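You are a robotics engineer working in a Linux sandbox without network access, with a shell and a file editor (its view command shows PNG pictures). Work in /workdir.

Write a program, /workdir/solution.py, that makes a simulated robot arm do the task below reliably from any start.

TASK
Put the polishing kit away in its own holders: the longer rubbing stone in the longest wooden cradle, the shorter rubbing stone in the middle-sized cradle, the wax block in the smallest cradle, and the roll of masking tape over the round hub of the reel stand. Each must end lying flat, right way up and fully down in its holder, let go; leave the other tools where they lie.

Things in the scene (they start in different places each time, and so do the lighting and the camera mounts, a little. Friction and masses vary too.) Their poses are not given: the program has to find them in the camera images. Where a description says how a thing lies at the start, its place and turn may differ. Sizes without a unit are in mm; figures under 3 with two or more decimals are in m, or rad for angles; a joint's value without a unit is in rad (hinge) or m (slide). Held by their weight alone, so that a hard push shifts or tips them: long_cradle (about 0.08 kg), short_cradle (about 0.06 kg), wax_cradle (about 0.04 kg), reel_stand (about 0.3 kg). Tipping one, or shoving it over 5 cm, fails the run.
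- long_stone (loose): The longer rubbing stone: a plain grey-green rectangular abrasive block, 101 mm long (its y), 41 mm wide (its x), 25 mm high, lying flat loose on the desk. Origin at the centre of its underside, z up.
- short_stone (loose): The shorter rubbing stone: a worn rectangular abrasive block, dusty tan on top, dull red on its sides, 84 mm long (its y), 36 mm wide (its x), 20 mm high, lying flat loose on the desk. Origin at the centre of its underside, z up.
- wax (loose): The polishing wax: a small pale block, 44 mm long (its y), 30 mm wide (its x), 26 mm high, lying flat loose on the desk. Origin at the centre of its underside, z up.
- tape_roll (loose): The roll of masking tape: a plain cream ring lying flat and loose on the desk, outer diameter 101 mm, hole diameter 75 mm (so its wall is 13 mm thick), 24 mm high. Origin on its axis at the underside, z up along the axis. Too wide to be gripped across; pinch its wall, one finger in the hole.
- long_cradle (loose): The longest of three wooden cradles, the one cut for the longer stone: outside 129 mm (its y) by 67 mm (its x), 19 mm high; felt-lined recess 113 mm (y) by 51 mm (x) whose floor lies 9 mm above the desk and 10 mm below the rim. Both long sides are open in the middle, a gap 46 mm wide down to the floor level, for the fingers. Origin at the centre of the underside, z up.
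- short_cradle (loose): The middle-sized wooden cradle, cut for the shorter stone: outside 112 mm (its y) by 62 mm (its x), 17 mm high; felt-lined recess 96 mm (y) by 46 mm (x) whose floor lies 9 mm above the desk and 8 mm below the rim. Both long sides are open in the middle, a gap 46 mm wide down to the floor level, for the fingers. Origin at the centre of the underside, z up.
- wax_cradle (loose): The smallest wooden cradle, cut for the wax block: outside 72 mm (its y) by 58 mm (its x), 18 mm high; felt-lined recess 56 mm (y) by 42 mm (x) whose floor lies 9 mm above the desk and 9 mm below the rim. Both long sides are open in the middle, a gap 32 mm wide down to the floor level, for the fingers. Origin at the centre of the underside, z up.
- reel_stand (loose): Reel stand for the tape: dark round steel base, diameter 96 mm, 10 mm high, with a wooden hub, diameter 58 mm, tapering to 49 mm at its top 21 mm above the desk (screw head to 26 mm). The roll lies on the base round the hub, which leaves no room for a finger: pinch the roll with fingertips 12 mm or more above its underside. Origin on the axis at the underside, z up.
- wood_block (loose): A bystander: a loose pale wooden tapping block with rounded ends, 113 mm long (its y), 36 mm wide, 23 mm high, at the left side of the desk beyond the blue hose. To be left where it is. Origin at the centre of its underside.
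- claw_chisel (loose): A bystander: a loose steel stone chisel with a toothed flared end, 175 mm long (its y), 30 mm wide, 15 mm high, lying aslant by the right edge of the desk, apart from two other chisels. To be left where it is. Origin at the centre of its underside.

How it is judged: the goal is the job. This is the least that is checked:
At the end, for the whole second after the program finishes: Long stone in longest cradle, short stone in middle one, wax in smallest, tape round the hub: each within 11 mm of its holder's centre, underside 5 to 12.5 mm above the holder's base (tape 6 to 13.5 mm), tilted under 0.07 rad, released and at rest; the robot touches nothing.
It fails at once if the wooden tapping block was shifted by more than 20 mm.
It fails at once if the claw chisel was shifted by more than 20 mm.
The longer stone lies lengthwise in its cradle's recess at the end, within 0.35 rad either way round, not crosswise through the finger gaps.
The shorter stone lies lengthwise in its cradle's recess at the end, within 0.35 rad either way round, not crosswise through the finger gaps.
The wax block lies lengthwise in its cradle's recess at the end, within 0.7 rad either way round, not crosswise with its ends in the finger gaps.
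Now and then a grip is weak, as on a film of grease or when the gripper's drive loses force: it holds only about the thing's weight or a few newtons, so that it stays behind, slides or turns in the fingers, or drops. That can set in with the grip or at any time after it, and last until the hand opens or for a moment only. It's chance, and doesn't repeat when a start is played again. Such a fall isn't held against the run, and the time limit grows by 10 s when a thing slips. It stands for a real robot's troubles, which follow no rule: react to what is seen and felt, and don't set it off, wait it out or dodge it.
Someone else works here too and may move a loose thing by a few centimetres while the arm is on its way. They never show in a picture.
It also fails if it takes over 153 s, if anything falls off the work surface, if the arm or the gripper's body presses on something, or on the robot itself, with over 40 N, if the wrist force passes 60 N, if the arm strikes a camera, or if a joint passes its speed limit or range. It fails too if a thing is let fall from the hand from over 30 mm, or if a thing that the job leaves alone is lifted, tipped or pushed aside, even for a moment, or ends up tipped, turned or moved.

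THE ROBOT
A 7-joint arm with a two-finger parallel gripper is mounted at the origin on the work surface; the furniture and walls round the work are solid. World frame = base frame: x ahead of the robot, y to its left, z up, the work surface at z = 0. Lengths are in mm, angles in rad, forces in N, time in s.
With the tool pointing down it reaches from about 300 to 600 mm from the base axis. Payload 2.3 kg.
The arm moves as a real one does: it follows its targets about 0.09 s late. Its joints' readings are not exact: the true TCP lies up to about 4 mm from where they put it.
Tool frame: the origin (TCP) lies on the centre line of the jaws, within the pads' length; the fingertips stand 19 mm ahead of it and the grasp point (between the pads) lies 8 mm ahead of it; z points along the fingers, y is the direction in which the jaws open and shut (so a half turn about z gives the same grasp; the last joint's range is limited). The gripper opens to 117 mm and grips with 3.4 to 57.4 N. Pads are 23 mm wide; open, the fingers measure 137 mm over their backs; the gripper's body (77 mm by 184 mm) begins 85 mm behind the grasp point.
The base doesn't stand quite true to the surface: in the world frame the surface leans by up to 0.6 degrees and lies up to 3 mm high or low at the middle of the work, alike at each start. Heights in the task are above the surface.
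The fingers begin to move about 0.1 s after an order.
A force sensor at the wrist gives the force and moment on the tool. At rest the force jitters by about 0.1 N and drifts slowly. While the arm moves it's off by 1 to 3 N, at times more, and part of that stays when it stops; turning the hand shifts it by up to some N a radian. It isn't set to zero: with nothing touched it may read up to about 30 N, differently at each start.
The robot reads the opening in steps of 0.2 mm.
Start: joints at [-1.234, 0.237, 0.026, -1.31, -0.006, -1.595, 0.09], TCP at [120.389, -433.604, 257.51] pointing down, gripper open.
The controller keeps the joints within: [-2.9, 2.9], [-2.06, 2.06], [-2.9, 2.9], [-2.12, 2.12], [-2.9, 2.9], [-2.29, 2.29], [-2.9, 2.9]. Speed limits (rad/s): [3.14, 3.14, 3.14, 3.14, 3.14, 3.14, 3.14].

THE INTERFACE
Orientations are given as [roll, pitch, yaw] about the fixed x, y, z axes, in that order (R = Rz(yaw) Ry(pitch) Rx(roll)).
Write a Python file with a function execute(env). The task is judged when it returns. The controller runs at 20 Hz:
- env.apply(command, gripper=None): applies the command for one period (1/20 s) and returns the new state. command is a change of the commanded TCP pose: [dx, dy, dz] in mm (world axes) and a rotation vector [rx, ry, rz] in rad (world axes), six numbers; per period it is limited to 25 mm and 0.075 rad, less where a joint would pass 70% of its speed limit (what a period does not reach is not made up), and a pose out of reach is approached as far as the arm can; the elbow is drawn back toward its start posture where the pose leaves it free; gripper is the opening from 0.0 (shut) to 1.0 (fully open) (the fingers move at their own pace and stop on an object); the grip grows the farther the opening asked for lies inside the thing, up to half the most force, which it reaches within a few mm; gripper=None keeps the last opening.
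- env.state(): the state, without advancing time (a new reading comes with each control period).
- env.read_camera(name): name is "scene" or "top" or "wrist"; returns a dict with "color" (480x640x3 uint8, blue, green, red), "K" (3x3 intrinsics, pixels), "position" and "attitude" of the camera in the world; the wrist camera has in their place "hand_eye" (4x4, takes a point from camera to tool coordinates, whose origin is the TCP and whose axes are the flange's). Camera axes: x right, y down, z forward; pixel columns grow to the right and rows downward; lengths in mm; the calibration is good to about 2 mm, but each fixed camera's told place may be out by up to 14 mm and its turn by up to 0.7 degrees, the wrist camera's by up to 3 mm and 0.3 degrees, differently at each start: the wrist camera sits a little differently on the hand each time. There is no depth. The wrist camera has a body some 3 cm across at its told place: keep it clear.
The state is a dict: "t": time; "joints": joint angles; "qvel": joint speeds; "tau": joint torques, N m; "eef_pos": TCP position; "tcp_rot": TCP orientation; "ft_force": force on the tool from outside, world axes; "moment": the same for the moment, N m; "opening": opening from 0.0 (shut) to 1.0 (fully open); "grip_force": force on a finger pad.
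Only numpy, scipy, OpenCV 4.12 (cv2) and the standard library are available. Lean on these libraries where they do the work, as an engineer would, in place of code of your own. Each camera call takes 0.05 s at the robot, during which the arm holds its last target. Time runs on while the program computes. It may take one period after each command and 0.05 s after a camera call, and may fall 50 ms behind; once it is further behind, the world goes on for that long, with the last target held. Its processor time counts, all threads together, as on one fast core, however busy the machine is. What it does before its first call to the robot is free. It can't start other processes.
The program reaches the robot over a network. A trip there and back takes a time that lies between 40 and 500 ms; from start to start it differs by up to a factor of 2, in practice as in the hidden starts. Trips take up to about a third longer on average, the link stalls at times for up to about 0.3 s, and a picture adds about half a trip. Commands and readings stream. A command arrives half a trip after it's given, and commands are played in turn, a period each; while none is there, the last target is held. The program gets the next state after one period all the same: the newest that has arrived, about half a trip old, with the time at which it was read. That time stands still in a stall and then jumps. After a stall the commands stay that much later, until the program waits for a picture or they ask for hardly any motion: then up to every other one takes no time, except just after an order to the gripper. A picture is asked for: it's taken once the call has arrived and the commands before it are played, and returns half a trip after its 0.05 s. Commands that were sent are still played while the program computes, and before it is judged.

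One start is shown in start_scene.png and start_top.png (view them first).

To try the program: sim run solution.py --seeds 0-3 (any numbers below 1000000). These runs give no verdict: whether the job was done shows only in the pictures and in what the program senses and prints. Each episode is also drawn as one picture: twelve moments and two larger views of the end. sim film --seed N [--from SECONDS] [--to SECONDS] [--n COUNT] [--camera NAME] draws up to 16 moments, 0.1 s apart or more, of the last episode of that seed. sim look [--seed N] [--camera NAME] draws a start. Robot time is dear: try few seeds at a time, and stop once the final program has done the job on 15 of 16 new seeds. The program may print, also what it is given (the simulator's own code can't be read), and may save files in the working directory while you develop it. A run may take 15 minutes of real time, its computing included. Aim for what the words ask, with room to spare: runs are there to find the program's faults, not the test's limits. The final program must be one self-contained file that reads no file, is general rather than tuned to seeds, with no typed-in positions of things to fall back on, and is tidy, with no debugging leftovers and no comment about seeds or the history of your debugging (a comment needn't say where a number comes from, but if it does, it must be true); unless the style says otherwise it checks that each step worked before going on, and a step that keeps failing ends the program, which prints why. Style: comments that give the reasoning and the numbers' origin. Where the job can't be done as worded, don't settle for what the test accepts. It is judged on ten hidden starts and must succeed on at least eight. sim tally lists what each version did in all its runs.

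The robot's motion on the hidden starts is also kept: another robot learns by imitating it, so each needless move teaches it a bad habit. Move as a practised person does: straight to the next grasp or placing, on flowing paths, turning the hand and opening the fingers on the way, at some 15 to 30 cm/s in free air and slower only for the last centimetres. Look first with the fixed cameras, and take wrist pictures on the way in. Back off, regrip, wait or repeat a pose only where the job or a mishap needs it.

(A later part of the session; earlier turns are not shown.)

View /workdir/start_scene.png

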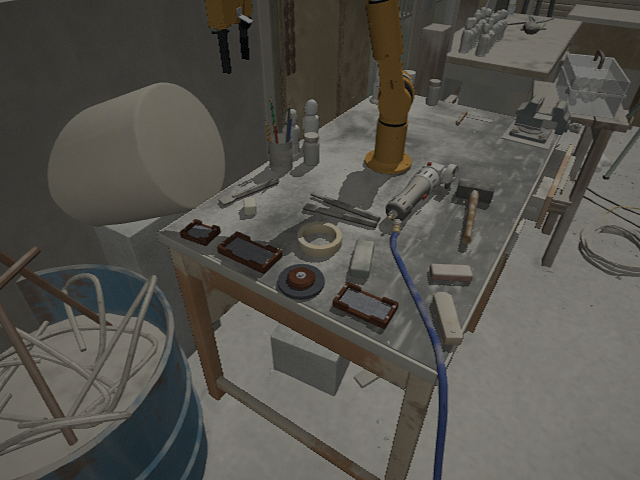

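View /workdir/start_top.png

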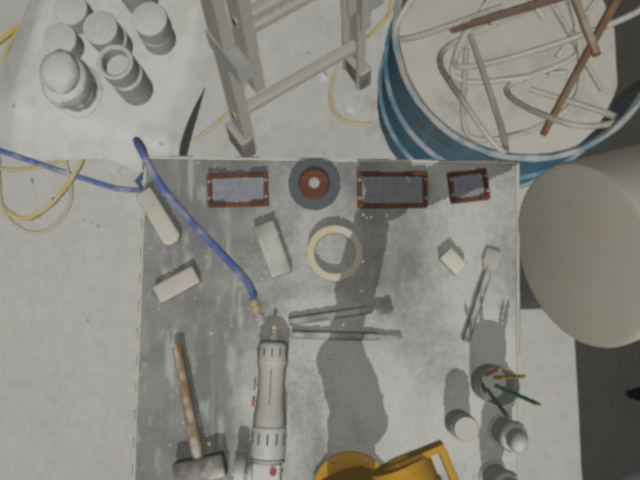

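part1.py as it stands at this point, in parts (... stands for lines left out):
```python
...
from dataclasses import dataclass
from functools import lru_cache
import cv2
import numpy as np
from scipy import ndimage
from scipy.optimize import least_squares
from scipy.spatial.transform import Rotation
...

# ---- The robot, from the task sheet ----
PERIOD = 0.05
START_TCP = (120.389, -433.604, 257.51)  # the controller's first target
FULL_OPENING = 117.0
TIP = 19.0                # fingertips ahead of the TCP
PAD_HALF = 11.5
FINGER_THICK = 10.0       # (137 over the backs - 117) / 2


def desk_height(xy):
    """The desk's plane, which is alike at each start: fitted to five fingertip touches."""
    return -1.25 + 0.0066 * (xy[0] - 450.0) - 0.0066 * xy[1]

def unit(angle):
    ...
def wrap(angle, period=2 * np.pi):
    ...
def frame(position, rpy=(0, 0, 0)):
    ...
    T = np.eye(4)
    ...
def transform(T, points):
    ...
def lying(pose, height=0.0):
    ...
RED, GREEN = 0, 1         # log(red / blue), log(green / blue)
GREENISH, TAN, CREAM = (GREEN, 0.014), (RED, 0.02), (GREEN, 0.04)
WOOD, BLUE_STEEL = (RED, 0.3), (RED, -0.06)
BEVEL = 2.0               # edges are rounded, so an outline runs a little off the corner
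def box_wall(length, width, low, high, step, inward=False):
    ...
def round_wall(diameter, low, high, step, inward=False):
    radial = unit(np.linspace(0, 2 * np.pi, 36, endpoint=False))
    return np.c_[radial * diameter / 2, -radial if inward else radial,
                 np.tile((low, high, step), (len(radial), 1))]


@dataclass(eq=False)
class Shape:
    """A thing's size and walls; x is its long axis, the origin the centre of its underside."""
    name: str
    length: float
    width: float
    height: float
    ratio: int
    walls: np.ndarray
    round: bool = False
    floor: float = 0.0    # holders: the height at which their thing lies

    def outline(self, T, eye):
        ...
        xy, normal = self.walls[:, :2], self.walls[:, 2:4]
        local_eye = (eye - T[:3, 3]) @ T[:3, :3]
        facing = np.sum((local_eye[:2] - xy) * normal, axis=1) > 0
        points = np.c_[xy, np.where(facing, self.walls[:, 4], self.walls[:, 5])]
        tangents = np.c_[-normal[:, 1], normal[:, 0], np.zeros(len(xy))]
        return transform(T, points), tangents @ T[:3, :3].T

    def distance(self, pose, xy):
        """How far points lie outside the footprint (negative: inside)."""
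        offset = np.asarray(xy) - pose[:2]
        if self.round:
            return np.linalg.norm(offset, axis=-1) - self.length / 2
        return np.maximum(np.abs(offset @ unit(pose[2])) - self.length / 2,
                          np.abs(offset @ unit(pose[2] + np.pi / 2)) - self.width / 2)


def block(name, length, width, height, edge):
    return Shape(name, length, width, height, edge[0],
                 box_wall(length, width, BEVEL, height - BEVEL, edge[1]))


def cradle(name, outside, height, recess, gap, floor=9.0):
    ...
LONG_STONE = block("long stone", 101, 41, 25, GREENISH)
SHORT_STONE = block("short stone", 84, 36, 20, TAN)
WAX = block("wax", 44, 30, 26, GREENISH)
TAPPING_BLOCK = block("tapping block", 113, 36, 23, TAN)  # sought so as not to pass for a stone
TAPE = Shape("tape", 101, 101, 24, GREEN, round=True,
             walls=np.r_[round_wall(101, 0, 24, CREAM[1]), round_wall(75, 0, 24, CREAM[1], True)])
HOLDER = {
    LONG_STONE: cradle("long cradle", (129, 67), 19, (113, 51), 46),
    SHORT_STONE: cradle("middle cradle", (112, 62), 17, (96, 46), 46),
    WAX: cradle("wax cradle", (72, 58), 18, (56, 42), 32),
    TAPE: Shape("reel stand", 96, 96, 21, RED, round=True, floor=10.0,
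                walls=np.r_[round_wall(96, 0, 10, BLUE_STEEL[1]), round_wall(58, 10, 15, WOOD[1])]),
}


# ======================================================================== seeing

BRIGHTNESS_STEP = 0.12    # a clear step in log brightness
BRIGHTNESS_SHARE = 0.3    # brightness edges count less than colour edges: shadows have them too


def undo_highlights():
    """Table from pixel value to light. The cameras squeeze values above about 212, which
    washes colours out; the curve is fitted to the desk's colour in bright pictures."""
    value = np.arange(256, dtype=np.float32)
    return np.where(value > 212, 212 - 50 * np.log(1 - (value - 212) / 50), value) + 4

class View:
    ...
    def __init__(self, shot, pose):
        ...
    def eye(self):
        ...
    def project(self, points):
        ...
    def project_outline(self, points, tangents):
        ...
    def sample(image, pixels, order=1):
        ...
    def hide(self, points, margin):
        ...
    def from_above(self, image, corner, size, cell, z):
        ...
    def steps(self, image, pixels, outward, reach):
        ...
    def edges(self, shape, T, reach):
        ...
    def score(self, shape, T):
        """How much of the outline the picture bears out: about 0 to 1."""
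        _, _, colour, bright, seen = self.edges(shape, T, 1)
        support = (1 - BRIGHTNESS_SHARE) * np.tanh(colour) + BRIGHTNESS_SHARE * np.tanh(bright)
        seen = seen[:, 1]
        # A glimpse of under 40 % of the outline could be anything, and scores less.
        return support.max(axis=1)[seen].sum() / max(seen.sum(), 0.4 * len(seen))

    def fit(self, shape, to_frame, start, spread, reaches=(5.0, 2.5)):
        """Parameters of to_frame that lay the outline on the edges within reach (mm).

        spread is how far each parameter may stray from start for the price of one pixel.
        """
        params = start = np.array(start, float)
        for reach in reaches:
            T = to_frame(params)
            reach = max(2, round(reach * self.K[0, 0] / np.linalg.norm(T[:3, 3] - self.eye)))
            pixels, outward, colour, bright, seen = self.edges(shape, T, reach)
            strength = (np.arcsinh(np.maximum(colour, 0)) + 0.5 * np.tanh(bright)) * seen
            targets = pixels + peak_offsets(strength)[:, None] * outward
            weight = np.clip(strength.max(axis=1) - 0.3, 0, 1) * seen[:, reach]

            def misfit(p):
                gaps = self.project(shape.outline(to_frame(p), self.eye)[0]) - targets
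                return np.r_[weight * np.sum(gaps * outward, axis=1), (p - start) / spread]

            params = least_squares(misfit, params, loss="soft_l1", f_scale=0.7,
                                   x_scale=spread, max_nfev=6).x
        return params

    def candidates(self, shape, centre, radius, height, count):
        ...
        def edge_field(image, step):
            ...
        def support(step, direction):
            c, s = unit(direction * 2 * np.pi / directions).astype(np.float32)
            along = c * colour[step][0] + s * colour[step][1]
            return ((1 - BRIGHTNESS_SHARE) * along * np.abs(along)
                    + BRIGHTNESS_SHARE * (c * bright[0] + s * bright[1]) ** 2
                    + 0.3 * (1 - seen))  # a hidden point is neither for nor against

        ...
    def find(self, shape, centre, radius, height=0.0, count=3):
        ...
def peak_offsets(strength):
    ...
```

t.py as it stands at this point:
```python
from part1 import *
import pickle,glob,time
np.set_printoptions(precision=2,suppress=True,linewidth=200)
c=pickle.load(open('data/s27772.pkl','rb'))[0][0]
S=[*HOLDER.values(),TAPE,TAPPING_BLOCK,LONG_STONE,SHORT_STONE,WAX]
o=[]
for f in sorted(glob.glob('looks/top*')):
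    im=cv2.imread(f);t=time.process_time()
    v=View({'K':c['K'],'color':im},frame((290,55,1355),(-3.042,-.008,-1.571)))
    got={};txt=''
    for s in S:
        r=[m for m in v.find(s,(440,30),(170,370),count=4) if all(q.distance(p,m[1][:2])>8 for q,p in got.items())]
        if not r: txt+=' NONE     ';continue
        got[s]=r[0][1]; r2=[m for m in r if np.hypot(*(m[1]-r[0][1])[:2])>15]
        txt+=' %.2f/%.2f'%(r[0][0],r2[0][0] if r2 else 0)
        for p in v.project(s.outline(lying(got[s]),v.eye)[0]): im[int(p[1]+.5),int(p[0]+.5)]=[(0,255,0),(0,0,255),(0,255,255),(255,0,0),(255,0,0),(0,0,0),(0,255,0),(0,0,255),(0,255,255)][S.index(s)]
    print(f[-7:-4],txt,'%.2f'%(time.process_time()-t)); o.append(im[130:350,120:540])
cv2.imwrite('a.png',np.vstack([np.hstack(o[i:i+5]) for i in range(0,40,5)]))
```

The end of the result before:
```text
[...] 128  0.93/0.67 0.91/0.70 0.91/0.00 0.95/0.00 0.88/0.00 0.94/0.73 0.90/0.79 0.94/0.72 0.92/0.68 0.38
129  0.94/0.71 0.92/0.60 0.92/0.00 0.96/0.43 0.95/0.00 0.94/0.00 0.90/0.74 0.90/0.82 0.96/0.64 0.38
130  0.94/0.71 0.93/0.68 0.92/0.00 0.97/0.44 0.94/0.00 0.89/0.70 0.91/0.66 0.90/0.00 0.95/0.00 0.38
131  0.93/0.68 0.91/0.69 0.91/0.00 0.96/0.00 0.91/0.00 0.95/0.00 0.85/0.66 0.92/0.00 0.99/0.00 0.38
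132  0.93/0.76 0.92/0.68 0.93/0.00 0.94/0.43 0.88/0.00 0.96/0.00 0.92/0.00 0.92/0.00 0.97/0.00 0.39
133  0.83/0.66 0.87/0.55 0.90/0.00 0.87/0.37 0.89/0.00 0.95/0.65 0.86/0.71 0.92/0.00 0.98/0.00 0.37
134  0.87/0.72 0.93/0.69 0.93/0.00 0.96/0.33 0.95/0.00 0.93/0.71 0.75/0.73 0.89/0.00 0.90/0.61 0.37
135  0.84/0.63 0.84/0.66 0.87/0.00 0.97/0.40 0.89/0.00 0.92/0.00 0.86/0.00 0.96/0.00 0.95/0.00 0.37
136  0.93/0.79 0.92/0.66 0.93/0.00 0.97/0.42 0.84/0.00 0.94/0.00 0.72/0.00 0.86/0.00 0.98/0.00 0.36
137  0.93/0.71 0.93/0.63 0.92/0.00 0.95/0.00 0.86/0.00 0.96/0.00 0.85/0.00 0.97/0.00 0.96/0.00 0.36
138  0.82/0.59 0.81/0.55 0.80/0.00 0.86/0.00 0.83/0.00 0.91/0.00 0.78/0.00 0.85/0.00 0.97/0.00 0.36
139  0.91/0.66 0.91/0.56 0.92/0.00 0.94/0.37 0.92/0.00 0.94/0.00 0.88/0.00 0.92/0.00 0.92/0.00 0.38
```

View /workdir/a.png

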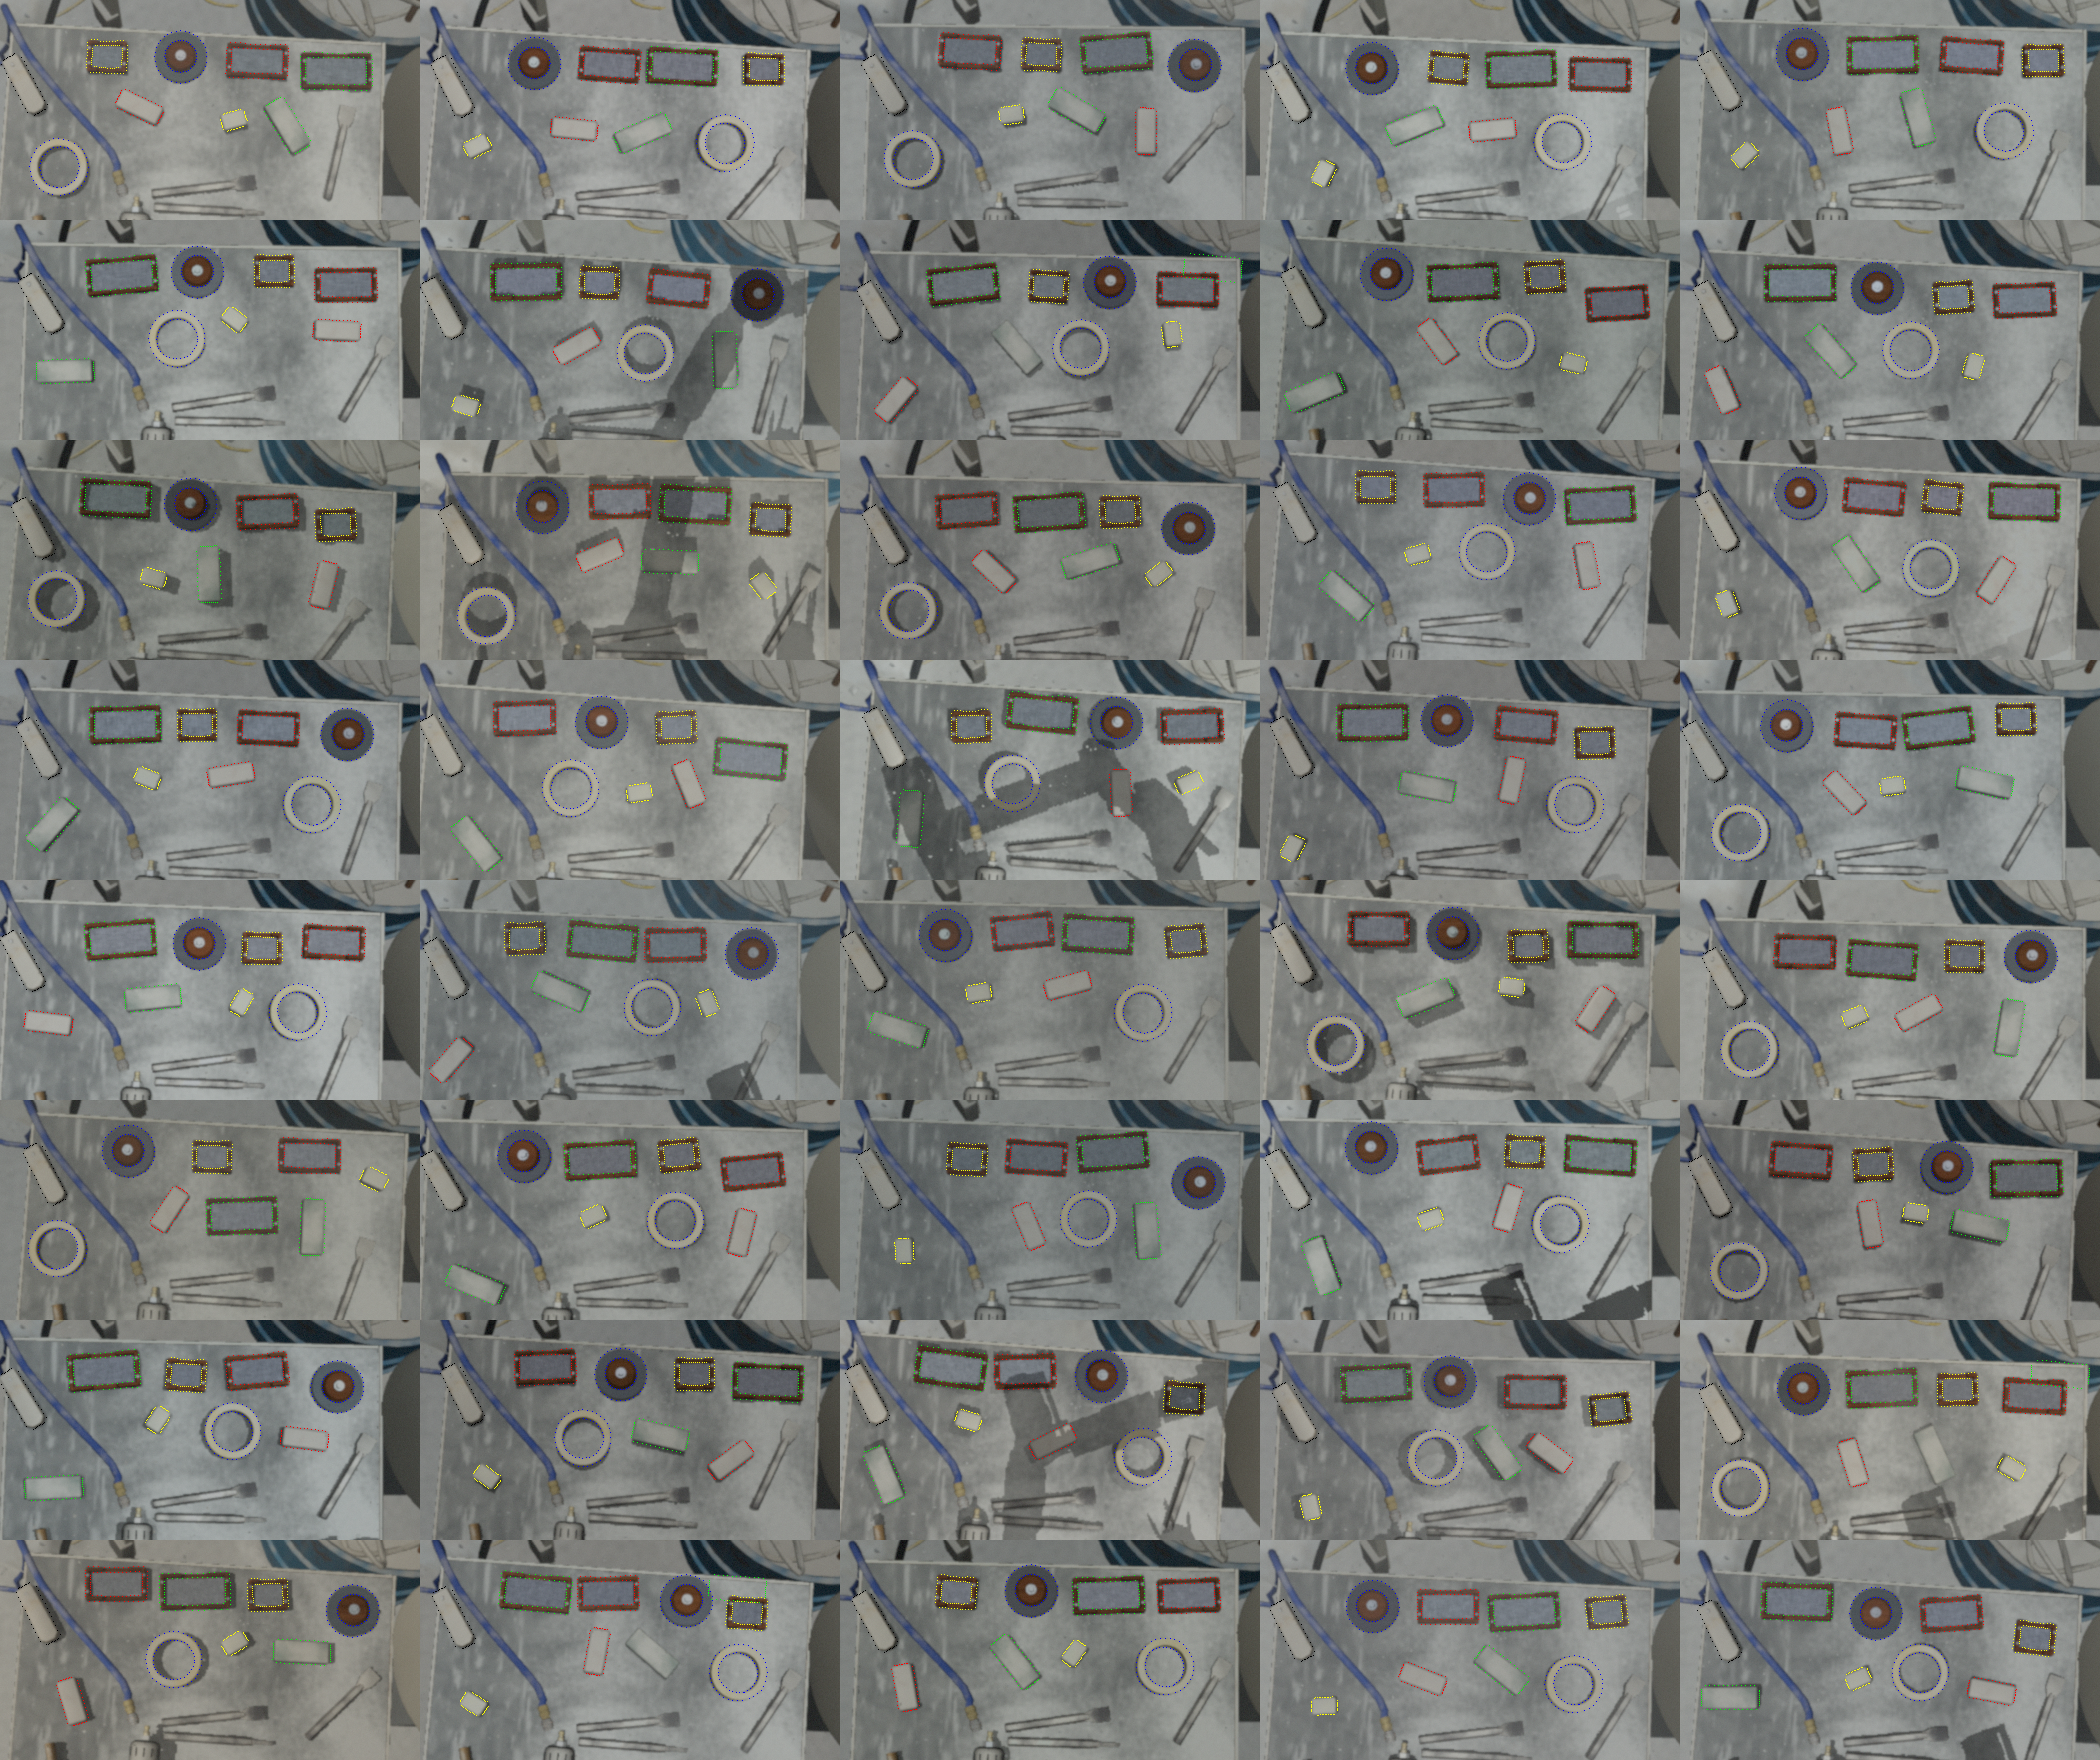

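```bash
cd /workdir; python3 - <<'E'
s=open('part1.py').read()
old=s[s.index("        seen = seen[:, 1]\n"):s.index("    def fit(self")]
s=s.replace(old,'''        # Hidden points count a little, and as doubtful: a mere glimpse could be anything.
        seen = seen[:, 1]
        score = np.average(np.where(seen, support.max(axis=1), UNSEEN_SUPPORT),
                           weights=np.where(seen, 1.0, 0.4))
        return score * self.plainness(shape, T) if shape.plain else score

    def plainness(self, shape, T):
        """Share of a block's top face that has one colour, as clutter's edges can mimic an outline."""
        grid = np.mgrid[-0.35:0.35:9j, -0.3:0.3:5j, 1:2].reshape(3, -1).T
        pixels = self.project(transform(T, grid * (shape.length, shape.width, shape.height)))
        pixels = pixels[self.sample(self.clear, pixels, order=0) > 0]
        if len(pixels) < 10:
            return 0.0
        colour = self.sample(self.ratios[RED], pixels)
        return np.mean(np.abs(colour - np.median(colour)) < 0.07)

''')
s=s.replace("0.3 * (1 - seen))  # a hidden point is neither for nor against","UNSEEN_SUPPORT * (1 - seen))")
s=s.replace("shadows have them too\n","shadows have them too\nUNSEEN_SUPPORT = 0.3      # a hidden point: more than a missing edge, less than a found one\n")
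s=s.replace("    round: bool = False\n","    round: bool = False\n    plain: bool = False   # blocks: the top is one plain face\n")
s=s.replace("height - BEVEL, edge[1]))","height - BEVEL, edge[1]), plain=True)")
s=s.replace('''    def distance(self, pose, xy):''','''    def hull(self, T):
        """World points that enclose the thing."""
        rim = (unit(np.linspace(0, 2 * np.pi, 24)) if self.round
               else np.array([(1, 1), (1, -1), (-1, 1), (-1, -1)]))
        rim = rim * (self.length / 2, self.width / 2)
        return transform(T, [(*xy, z) for xy in rim for z in (0, self.height)])

    def distance(self, pose, xy):''')
s+='''
def hide_hand(view, tool, opening):
    """Mark what the fingers and the gripper's body cover in a wrist picture."""
    def box(xs, ys, zs):
        return transform(tool, [(x, y, z) for x in xs for y in ys for z in zs])

    for side in (-1, 1):
        view.hide(box((-FINGER_HALF, FINGER_HALF), side * (opening / 2 + np.array((0, FINGER_THICK))),
                      (TIP, -BODY_BEHIND)), 4)
    view.hide(box((FINGER_HALF, -BODY_HALF[0]), (-BODY_HALF[1], BODY_HALF[1]), (3 - BODY_BEHIND,)), 6)


def mount_error(view, tool, opening):
    """How far the wrist camera sits from its told place, in tool axes.

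    That can be 3 mm, over half the play in a cradle. The black fingertips are in every
    picture and their place is known, so they serve as a calibration target.
    """
    points, tangents = [], []
    for side in (-1, 1):
        pad = side * opening / 2
        for u in np.linspace(0, 1, 8):
            points += [(16 * u - 8, pad, TIP),                        # end of the pad
                       (-PAD_HALF, pad, TIP - 5 - 20 * u),            # its far edge
                       (FINGER_HALF, pad + side * (5 + 3 * u), TIP)]  # near edge of the fingertip
            tangents += [(-side, 0, 0), (0, 0, -side), (0, -side, 0)]
    points, tangents = transform(tool, points), np.array(tangents) @ tool[:3, :3].T
    light = view.light.max(axis=2)
    error = np.zeros(3)
    for reach in (12, 4, 3):
        pixels, outward = view.project_outline(points - tool[:3, :3] @ error, tangents)
        # The log finds the step out of black among other edges; plain light places it truly.
        image = light if reach == 3 else np.log(light)
        step = np.maximum(-view.steps(image, pixels, outward, reach), 0)
        targets = pixels + peak_offsets(step)[:, None] * outward

        def misfit(e):
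            gaps = view.project(points - tool[:3, :3] @ e) - targets
            return np.r_[np.sum(gaps * outward, axis=1), e / 10]

        error = least_squares(misfit, error, loss="soft_l1", f_scale=0.5).x
    return np.clip(error, -4, 4)

'''
s=s.replace("FINGER_THICK = 10.0 ","FINGER_HALF = 12.6        # the finger behind the pad, as measured in wrist pictures\nBODY_HALF, BODY_BEHIND = (38.5, 92.0), 77.0\nFINGER_THICK = 10.0 ")
open('part1.py','w').write(s)
t=open('t.py').read()
t=t.replace("        for p in v.project","        v.hide(s.hull(lying(got[s])),1)\n        for p in v.project")
open('t.py','w').write(t)
E
python3 t.py
cat > t2.py <<'E'
from part1 import *
import pickle,glob,time
np.set_printoptions(precision=2,suppress=True,linewidth=200)
S=[*HOLDER.values(),TAPE,TAPPING_BLOCK,LONG_STONE,SHORT_STONE,WAX]
for f in ('27772','28191'):
    d=pickle.load(open(f'data/s{f}.pkl','rb'))[0]+pickle.load(open(f'data/t{f}.pkl','rb'))[0][3:]
    v=View(d[0],frame(d[0]['position'],d[0]['attitude']));got={}
    for s in S:
        got[s]=v.find(s,(440,30),(170,370),count=4)[0][1]; v.hide(s.hull(lying(got[s])),1)
    res={s:[] for s in S}
    for k,c in enumerate(d[2:]):
        st=c['state'];tool=frame(st['eef_pos'],st['tcp_rot']);o=st['opening']*117
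        t=time.process_time()
        v=View(c,tool@c['hand_eye']); e=mount_error(v,tool,o); print(round(o),e,round(time.process_time()-t,3))
        if k==0: continue
        if k==1: E=e
        v.pose=tool@frame(E)@c['hand_eye']; hide_hand(v,tool,o)
        for s in S:
            u=v.project(np.r_[got[s][:2],10])
            if 30<u[0]<610 and 30<u[1]<370:
                sc,p=v.find(s,got[s],60)[0]
                q=v.fit(s,lambda q:lying(q,q[3]),np.r_[p,0],(10,10,.2,10),(3,2))
                res[s].append(np.r_[k,sc,p-got[s],q[3]])
    for s in S: print(s.name,got[s]);print(np.array(res[s]))
E
python3 t2.py
```

```text
100  0.82/0.60 0.83/0.52 0.82/0.00 0.86/0.00 0.93/0.00 0.93/0.63 0.79/0.00 0.90/0.00 0.92/0.00 0.40
101  0.92/0.80 0.91/0.64 0.91/0.51 0.96/0.00 0.87/0.45 0.91/0.66 0.82/0.55 0.91/0.73 0.96/0.64 0.39
102  0.87/0.66 0.87/0.63 0.86/0.00 0.91/0.00 0.94/0.00 0.94/0.64 0.82/0.67 0.93/0.63 0.95/0.56 0.38
103  0.93/0.67 0.92/0.65 0.91/0.52 0.96/0.00 0.88/0.00 0.93/0.74 0.87/0.64 0.92/0.59 0.98/0.65 0.40
104  0.94/0.72 0.93/0.67 0.92/0.00 0.97/0.00 0.86/0.00 0.93/0.71 0.82/0.63 0.91/0.62 0.97/0.58 0.38
105  0.92/0.68 0.92/0.59 0.91/0.00 0.95/0.00 0.88/0.00 0.93/0.65 0.90/0.63 0.90/0.58 0.92/0.58 0.37
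106  0.93/0.70 0.93/0.69 0.92/0.00 0.96/0.00 0.93/0.00 0.96/0.65 0.83/0.00 0.93/0.70 0.98/0.63 0.37
107  0.93/0.69 0.93/0.58 0.92/0.00 0.98/0.00 0.92/0.00 0.95/0.67 0.83/0.57 0.97/0.63 0.88/0.61 0.37
108  0.93/0.70 0.93/0.59 0.92/0.00 0.96/0.00 0.93/0.00 0.96/0.68 0.92/0.57 0.94/0.58 0.95/0.60 0.38
109  0.92/0.70 0.91/0.66 0.90/0.00 0.97/0.00 0.90/0.00 0.94/0.68 0.84/0.68 0.97/0.62 0.95/0.54 0.37
110  0.93/0.73 0.92/0.67 0.93/0.00 0.93/0.00 0.96/0.00 0.94/0.66 0.81/0.60 0.90/0.58 0.94/0.54 0.37
111  0.93/0.75 0.92/0.64 0.92/0.49 0.92/0.00 0.96/0.00 0.96/0.67 0.85/0.63 0.92/0.00 0.90/0.56 0.37
112  0.93/0.71 0.93/0.69 0.92/0.00 0.96/0.00 0.96/0.00 0.94/0.68 0.86/0.60 0.95/0.55 0.95/0.60 0.36
113  0.92/0.65 0.90/0.57 0.90/0.00 0.93/0.00 0.90/0.00 0.90/0.59 0.89/0.57 0.89/0.57 0.93/0.68 0.37
114  0.94/0.68 0.92/0.71 0.92/0.00 0.96/0.48 0.86/0.00 0.96/0.63 0.83/0.00 0.90/0.66 0.93/0.66 0.37
115  0.94/0.68 0.93/0.68 0.93/0.00 0.97/0.00 0.88/0.00 0.95/0.68 0.90/0.71 0.91/0.65 0.95/0.54 0.37
116  0.74/0.67 0.88/0.50 0.79/0.00 0.89/0.00 0.87/0.00 0.94/0.63 0.87/0.55 0.92/0.56 0.92/0.58 0.35
117  0.92/0.70 0.91/0.64 0.91/0.00 0.94/0.00 0.89/0.00 0.96/0.67 0.85/0.00 0.94/0.56 0.86/0.63 0.35
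118  0.94/0.68 0.93/0.62 0.93/0.48 0.97/0.00 0.86/0.00 0.95/0.77 0.85/0.58 0.95/0.53 0.98/0.00 0.36
119  0.93/0.80 0.92/0.61 0.91/0.00 0.91/0.00 0.94/0.00 0.92/0.63 0.84/0.00 0.90/0.68 0.93/0.56 0.35
120  0.93/0.68 0.93/0.65 0.92/0.45 0.94/0.00 0.88/0.00 0.93/0.66 0.84/0.00 0.96/0.63 0.95/0.62 0.36
121  0.88/0.74 0.88/0.57 0.87/0.00 0.92/0.00 0.92/0.00 0.91/0.68 0.86/0.57 0.95/0.73 0.94/0.00 0.39
122  0.82/0.59 0.81/0.55 0.82/0.00 0.90/0.00 0.86/0.00 0.95/0.62 0.88/0.62 0.89/0.61 0.97/0.50 0.37
123  0.94/0.73 0.92/0.69 0.92/0.00 0.95/0.00 0.95/0.00 0.94/0.64 0.83/0.00 0.91/0.69 0.97/0.72 0.37
124  0.92/0.69 0.93/0.62 0.92/0.00 0.97/0.00 0.94/0.30 0.94/0.72 0.86/0.74 0.90/0.69 0.93/0.56 0.37
125  0.81/0.60 0.81/0.00 0.80/0.00 0.87/0.00 0.94/0.00 0.95/0.64 0.82/0.57 0.90/0.53 0.90/0.58 0.36
126  0.93/0.72 0.93/0.59 0.92/0.42 0.95/0.00 0.95/0.00 0.95/0.66 0.91/0.55 0.93/0.53 0.92/0.60 0.37
127  0.86/0.64 0.87/0.68 0.88/0.00 0.96/0.00 0.92/0.00 0.94/0.61 0.80/0.67 0.85/0.56 0.98/0.00 0.36
128  0.93/0.67 0.91/0.65 0.91/0.00 0.95/0.00 0.88/0.00 0.94/0.69 0.90/0.00 0.94/0.67 0.92/0.59 0.36
129  0.94/0.71 0.92/0.60 0.92/0.00 0.96/0.00 0.95/0.00 0.94/0.67 0.90/0.00 0.90/0.69 0.96/0.00 0.36
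130  0.94/0.71 0.93/0.68 0.92/0.00 0.97/0.00 0.94/0.00 0.89/0.62 0.91/0.64 0.90/0.63 0.95/0.17 0.36
131  0.93/0.68 0.91/0.64 0.91/0.44 0.96/0.00 0.91/0.00 0.95/0.65 0.85/0.00 0.92/0.68 0.99/0.65 0.36
132  0.93/0.76 0.92/0.60 0.93/0.48 0.94/0.00 0.88/0.00 0.96/0.70 0.92/0.62 0.92/0.65 0.97/0.62 0.34
133  0.83/0.66 0.87/0.57 0.90/0.00 0.87/0.00 0.89/0.00 0.95/0.65 0.86/0.54 0.92/0.64 0.98/0.54 0.35
134  0.87/0.72 0.93/0.67 0.93/0.00 0.96/0.00 0.95/0.00 0.93/0.67 0.79/0.66 0.89/0.63 0.90/0.70 0.35
135  0.84/0.63 0.84/0.62 0.87/0.00 0.97/0.00 0.89/0.00 0.92/0.67 0.86/0.00 0.96/0.64 0.95/0.60 0.34
136  0.93/0.79 0.92/0.58 0.93/0.42 0.97/0.00 0.84/0.00 0.94/0.65 0.80/0.57 0.86/0.55 0.98/0.56 0.36
137  0.93/0.71 0.93/0.59 0.92/0.00 0.95/0.00 0.86/0.00 0.96/0.64 0.85/0.58 0.97/0.69 0.96/0.65 0.37
138  0.82/0.59 0.81/0.00 0.80/0.00 0.86/0.00 0.83/0.00 0.91/0.72 0.78/0.55 0.85/0.64 0.97/0.57 0.35
139  0.91/0.66 0.91/0.57 0.92/0.00 0.94/0.00 0.92/0.00 0.94/0.71 0.88/0.58 0.92/0.61 0.92/0.59 0.35
117 [-1.45 -0.37  1.31] 0.02
117 [-1.4  -0.33  1.36] 0.019
82 [-1.6  -0.38  1.27] 0.017
70 [-1.18 -0.42  1.33] 0.017
41 [ 0.55 -0.43  1.45] 0.017
29 [ 0.17 -0.57 -0.14] 0.018
12 [ 4. -4. -4.] 0.019
70 [-0.96 -0.41  1.69] 0.017
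70 [ 0.41 -0.4   1.57] 0.017
2 [ 4. -4. -4.] 0.023
2 [ 4. -4. -4.] 0.021
2 [ 4. -4. -4.] 0.019
2 [ 4. -4. -4.] 0.022
2 [ 4. -4. -4.] 0.021
long cradle [ 529.61 -114.72    1.47]
[[ 1.    0.97 -1.74 -1.95  0.   -9.1 ]
 [ 2.    0.96 -3.71 -4.02 -0.   -6.95]
 [ 3.    0.75 -3.02 -0.1   0.01 -6.5 ]
 [ 5.    0.89 -0.15 -3.56  0.   -6.23]
 [ 9.    0.86  0.8   3.4   0.01 -7.5 ]]
middle cradle [549.33  50.17   1.48]
[[  2.     0.85  -3.14  -3.7   -0.01 -10.38]
 [  6.     0.86   0.13  -3.61   0.01  -8.43]
 [  7.     0.86  -1.04   3.77   0.01  -4.72]
 [ 11.     0.93  -1.47   0.96   0.01  -6.79]]
wax cradle [ 512.51 -246.09    1.64]
[[ 2.    0.88 -2.95 -3.35  0.01 -9.79]
 [ 4.    0.98  2.89 -0.52  0.   -6.61]
 [ 9.    0.97  2.67  2.37  0.02 -7.73]]
reel stand [547.84 188.03  -0.  ]
[[ 6.    0.69 -1.28 -2.01 -0.   -8.13]
 [ 7.    0.79 -2.81  3.59 -0.   -7.38]
 [12.    0.93 -1.29 -0.19  0.   -6.17]]
tape [415.46  93.88   0.  ]
[[  1.     0.74  -2.93  -0.84   0.   -10.99]
 [  2.     0.8   -4.1   -3.75   0.    -2.37]
 [  6.     0.85  -1.22  -3.61  -0.    -1.7 ]
 [  7.     0.89  -3.12   1.29  -0.    -2.04]]
tapping block [501.69 335.3    0.48]
[[  8.     0.62  -7.13  -3.99   0.    -7.85]
 [ 12.     0.62  -2.17   1.63   0.07 -21.15]
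 [ 13.     0.68  -3.61  -2.13   0.08  -6.62]]
long stone [353.6  305.02   1.7 ]
[[  8.     0.72  -5.8   -3.94   0.    -7.35]
 [ 13.     0.46  36.9  -40.7    0.61   2.73]]
short stone [ 409.33 -163.56    1.99]
[[  1.     0.98  -0.94  -2.41   0.01  -6.44]
 [  2.     0.84  -4.21  -4.25   0.    -7.05]
 [  3.     0.85  -0.81  -1.04   0.    -7.62]
 [  4.     0.75   1.37   0.35  -0.   -10.05]
 [  9.     0.85   1.53   1.84  -0.   -12.31]
 [ 10.     0.96  -1.43  -1.47  -0.    -8.1 ]]
wax [426.   -34.95   2.57]
[[  1.     0.94  -2.24  -1.32  -0.04 -11.86]
 [  2.     0.31  62.6  -58.03  -1.1   -5.22]
 [  3.     0.83  -3.34  -0.56  -0.04  -8.31]
 [  5.     0.94  -1.57  -2.17  -0.02  -5.92]
 [  7.     0.94  -1.42   1.67  -0.03  -6.48]
 [ 10.     0.67  -2.69  -2.54  -0.02  -5.57]
 [ 11.     0.96  -0.69   0.36  -0.01  -5.49]]
117 [ 0.91 -0.51  4.  ] 0.017
117 [ 0.51 -0.53  4.  ] 0.019
82 [ 0.09 -0.6   3.53] 0.017
70 [ 0.89 -0.56  4.  ] 0.019
41 [ 1.   -0.6   3.56] 0.02
29 [ 0.73 -0.61  2.5 ] 0.019
12 [ 4. -4. -4.] 0.019
70 [ 0.91 -0.58  4.  ] 0.018
70 [ 1.05 -0.59  4.  ] 0.018
2 [ 4. -4. -4.] 0.021
2 [ 4. -4. -4.] 0.022
2 [ 4. -4. -4.] 0.026
2 [ 4. -4. -4.] 0.021
2 [ 4. -4. -4.] 0.022
long cradle [530.3   42.78   1.57]
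[[ 2.    0.9  -5.9  -0.91 -0.03 -7.22]
 [ 6.    0.85 -3.34  1.05 -0.01 -7.2 ]
 [ 7.    0.98 -4.91  9.41  0.01 -4.26]
 [11.    0.95 -2.85  5.09 -0.   -4.48]]
middle cradle [ 531.44 -234.72    1.58]
[[ 4.    0.95 -3.39  7.56 -0.   -4.3 ]
 [ 9.    0.99 -4.72  9.68 -0.   -5.2 ]]
wax cradle [ 526.49 -105.55    1.65]
[[  1.     0.97  -6.29   3.54  -0.01 -13.  ]
 [  2.     0.99  -8.19   0.34  -0.02  -7.92]
 [  3.     0.88  -6.46   5.     0.    -7.87]
 [  5.     0.99  -3.97   3.08  -0.01  -5.68]
 [  9.     0.86  -4.55   9.38  -0.01  -7.02]
 [ 11.     0.91  -3.12   5.81   0.    -7.61]]
reel stand [542.83 184.05   0.  ]
[[ 6.    0.66 -3.01  1.65 -0.   -7.44]
 [ 7.    0.86 -5.33  8.63  0.   -5.94]
 [12.    0.93 -1.19  2.64  0.   -5.71]]
tape [ 415.13 -183.38    0.  ]
[[ 1.    0.94 -5.92  6.09 -0.   -1.65]
 [ 2.    0.88 -8.4   2.65  0.   -2.38]
 [ 3.    0.92 -4.9   6.84  0.   -2.38]
 [ 4.    0.88 -3.39  7.88 -0.   -0.2 ]
 [ 9.    0.91 -4.52  9.83  0.   -0.97]
 [10.    0.91 -6.04  5.25  0.   -2.84]]
tapping block [498.11 333.89   0.5 ]
[[  8.     0.63  -1.45  -4.54  -0.01  -6.84]
 [ 12.     0.7    1.41   1.96  -0.   -23.19]
 [ 13.     0.65  -0.33   0.03   0.05  -5.99]]
long stone [344.13 295.91   1.61]
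[[ 8.    0.8   0.73 -1.93 -0.03 -6.35]
 [13.    0.69  0.53  1.01 -0.02 -5.59]]
short stone [412.76  94.6    1.73]
[[  1.     0.    -3.66   7.31  -0.01   0.01]
 [  2.     0.78  -4.44   1.77  -0.01 -14.56]
 [  6.     0.79  -1.03   2.71  -0.03  -7.44]
 [  7.     0.83  -4.15   8.83  -0.   -17.57]]
wax [423.83 -56.4    2.8 ]
[[  1.     0.93  -4.54   4.89   0.   -12.58]
 [  2.     0.88  -6.61   1.66   0.    -8.85]
 [  3.     0.95  -4.53   5.55  -0.03  -8.57]
 [  5.     0.96  -3.46   3.67   0.    -5.18]
 [  7.     0.98  -3.04   8.95  -0.01  -6.27]
 [ 10.     0.94  -5.03   3.7    0.01  -4.44]
 [ 11.     0.94  -1.89   6.33   0.    -6.01]]
```

```bash
cd /workdir; cat > t3.py <<'E'
from part1 import *
import pickle,glob,time
np.set_printoptions(precision=2,suppress=True,linewidth=200)
S=[*HOLDER.values(),TAPE,LONG_STONE,SHORT_STONE,WAX]
obs=[];P0=[];ims=[];views=[]
for fi,f in enumerate(('27772','28191')):
    d=pickle.load(open(f'data/s{f}.pkl','rb'))[0]+pickle.load(open(f'data/t{f}.pkl','rb'))[0][3:]
    c=d[3]['color'].astype(float)[:,:,0]
    r0=[429,453][fi]
    print('body edge',np.array([(lambda g:(g**2@np.arange(len(g)))/(g**2).sum())(np.maximum(-np.diff(c[r0-6:r0+7,u:u+10].mean(1)),0)) for u in range(150,580,35)]))
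    v=View(d[0],frame(d[0]['position'],d[0]['attitude']));got={}
    for s in S[:5]+[TAPPING_BLOCK]+S[5:]:
        got[s]=v.find(s,(440,30),(170,370),count=4)[0][1]; v.hide(s.hull(lying(got[s])),1)
    P0.append([got[s] for s in S])
    for k,c in enumerate(d[3:]):
        st=c['state'];tool=frame(st['eef_pos'],st['tcp_rot']);o=st['opening']*117
        v=View(c,tool@c['hand_eye']);hide_hand(v,tool,o); views.append((fi,tool,c))
        im=cv2.resize(c['color'],None,fx=2,fy=2,interpolation=cv2.INTER_CUBIC)
        for si,s in enumerate(S):
            u=v.project(np.r_[got[s][:2],10])
            if 0<u[0]<640 and 0<u[1]<370:
                sc,p=v.find(s,got[s],20)[0]
                if sc<.7: continue
                q=v.fit(s,lambda q:lying(q,q[3]),np.r_[p,0],(10,10,.2,10),(3,2))
                px,ow,col,br,seen=v.edges(s,lying(q,q[3]),5)
                stg=np.maximum(col,0); ok=seen.all(1)&(stg.max(1)>1)
                tg=px+peak_offsets(stg)[:,None]*ow
                obs.append((len(views)-1,si,tg,ow,ok))
                for a in px: cv2.circle(im,(int(a[0]*2+1),int(a[1]*2+1)),1,(0,255,0),-1)
        ims.append(im)
cv2.imwrite('a.png',np.vstack([ims[1][:800],ims[19][:800]]))
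P0=np.array(P0);nv=len(views)
def res(x):
    k1,fs=x[:2];bias=x[2:18].reshape(8,2);E=x[18:30].reshape(2,6);P=P0+x[30:78].reshape(2,8,3)*[1,1,.01];V=x[78:].reshape(nv,3)
    o=[V.ravel()*3,E.ravel()*.5,bias.ravel()*.1,x[30:78]*.01]
    for vi,si,tg,ow,ok in obs:
        fi,tool,c=views[vi];s=S[si]
        T=frame(V[vi])@tool@frame(E[fi,:3])@c['hand_eye']@frame((0,0,0),E[fi,3:]*.002)
        pts,tn=s.outline(lying(P[fi,si]),T[:3,3])
        inner=(np.arange(len(pts))>=len(pts)/2)&(not s.plain)
        pts=pts+np.c_[tn[:,1],-tn[:,0],0*tn[:,0]]*bias[si][inner.astype(int)][:,None]
        q=(pts-T[:3,3])@T[:3,:3];q=q[:,:2]/q[:,2:];q=q*(1+k1*.01*(q**2).sum(1,keepdims=True))
        u=q*c['K'][0,0]*(1+fs*.01)+c['K'][:2,2]
        o.append(((u-tg)*ow).sum(1)[ok])
    return np.concatenate(o)
r=least_squares(res,np.zeros(78+nv*3),loss='soft_l1',f_scale=.5,max_nfev=25);x=r.x
print('k1,f %',x[:2],'\nbias',x[2:18].reshape(8,2).T,'\nE',x[18:30].reshape(2,6),'\nV',x[78:].reshape(nv,3).T,np.median(abs(r.fun)))
E
python3 t3.py
```

View /workdir/a.png

```text
body edge [5.86 5.92 5.95 5.95 6.06 6.08 6.21 6.19 6.64 6.61 6.59 6.87 6.87]
body edge [8.6  8.59 8.25 8.18 8.23 8.19 7.93 7.94 7.93 2.81 7.85 7.86 7.6 ]
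k1,f % [-0.36  2.16] 
bias [[-1.09 -0.94 -0.92 -1.06 -0.64 -1.33 -1.17 -0.49]
 [ 0.63  0.57  0.53 -0.62 -0.22 -0.   -0.   -0.  ]] 
E [[ 0.28  1.53 -4.65  0.82 -2.41  0.76]
 [ 2.73  1.55 -0.99  1.86 -3.    1.66]] 
V [[ 0.17  1.87  1.47 -2.11 -0.1  -0.25  0.09  0.02 -3.59 -0.01  0.13 -0.06 -0.    0.09  1.78  1.49 -1.93  0.12  1.18  0.17  0.01 -3.09 -0.03 -0.16 -0.89 -0.84]
 [ 0.05  2.23 -0.52 -1.19  0.75  1.71 -4.03  0.   -4.28  0.   -2.42  0.21  1.87  0.22  2.69 -0.82 -1.68  0.81  1.2  -7.27  0.25 -5.25 -0.5  -2.14  0.03  1.38]
 [ 0.19  0.04  0.38 -0.07 -1.59  0.06 -0.4  -0.09 -0.38  0.22  0.87 -0.   -0.02  1.45  0.87  0.35 -0.11 -1.02 -0.08 -0.33  0.02 -0.13 -0.13  0.51  0.32 -0.13]] 0.4741405366345182
```

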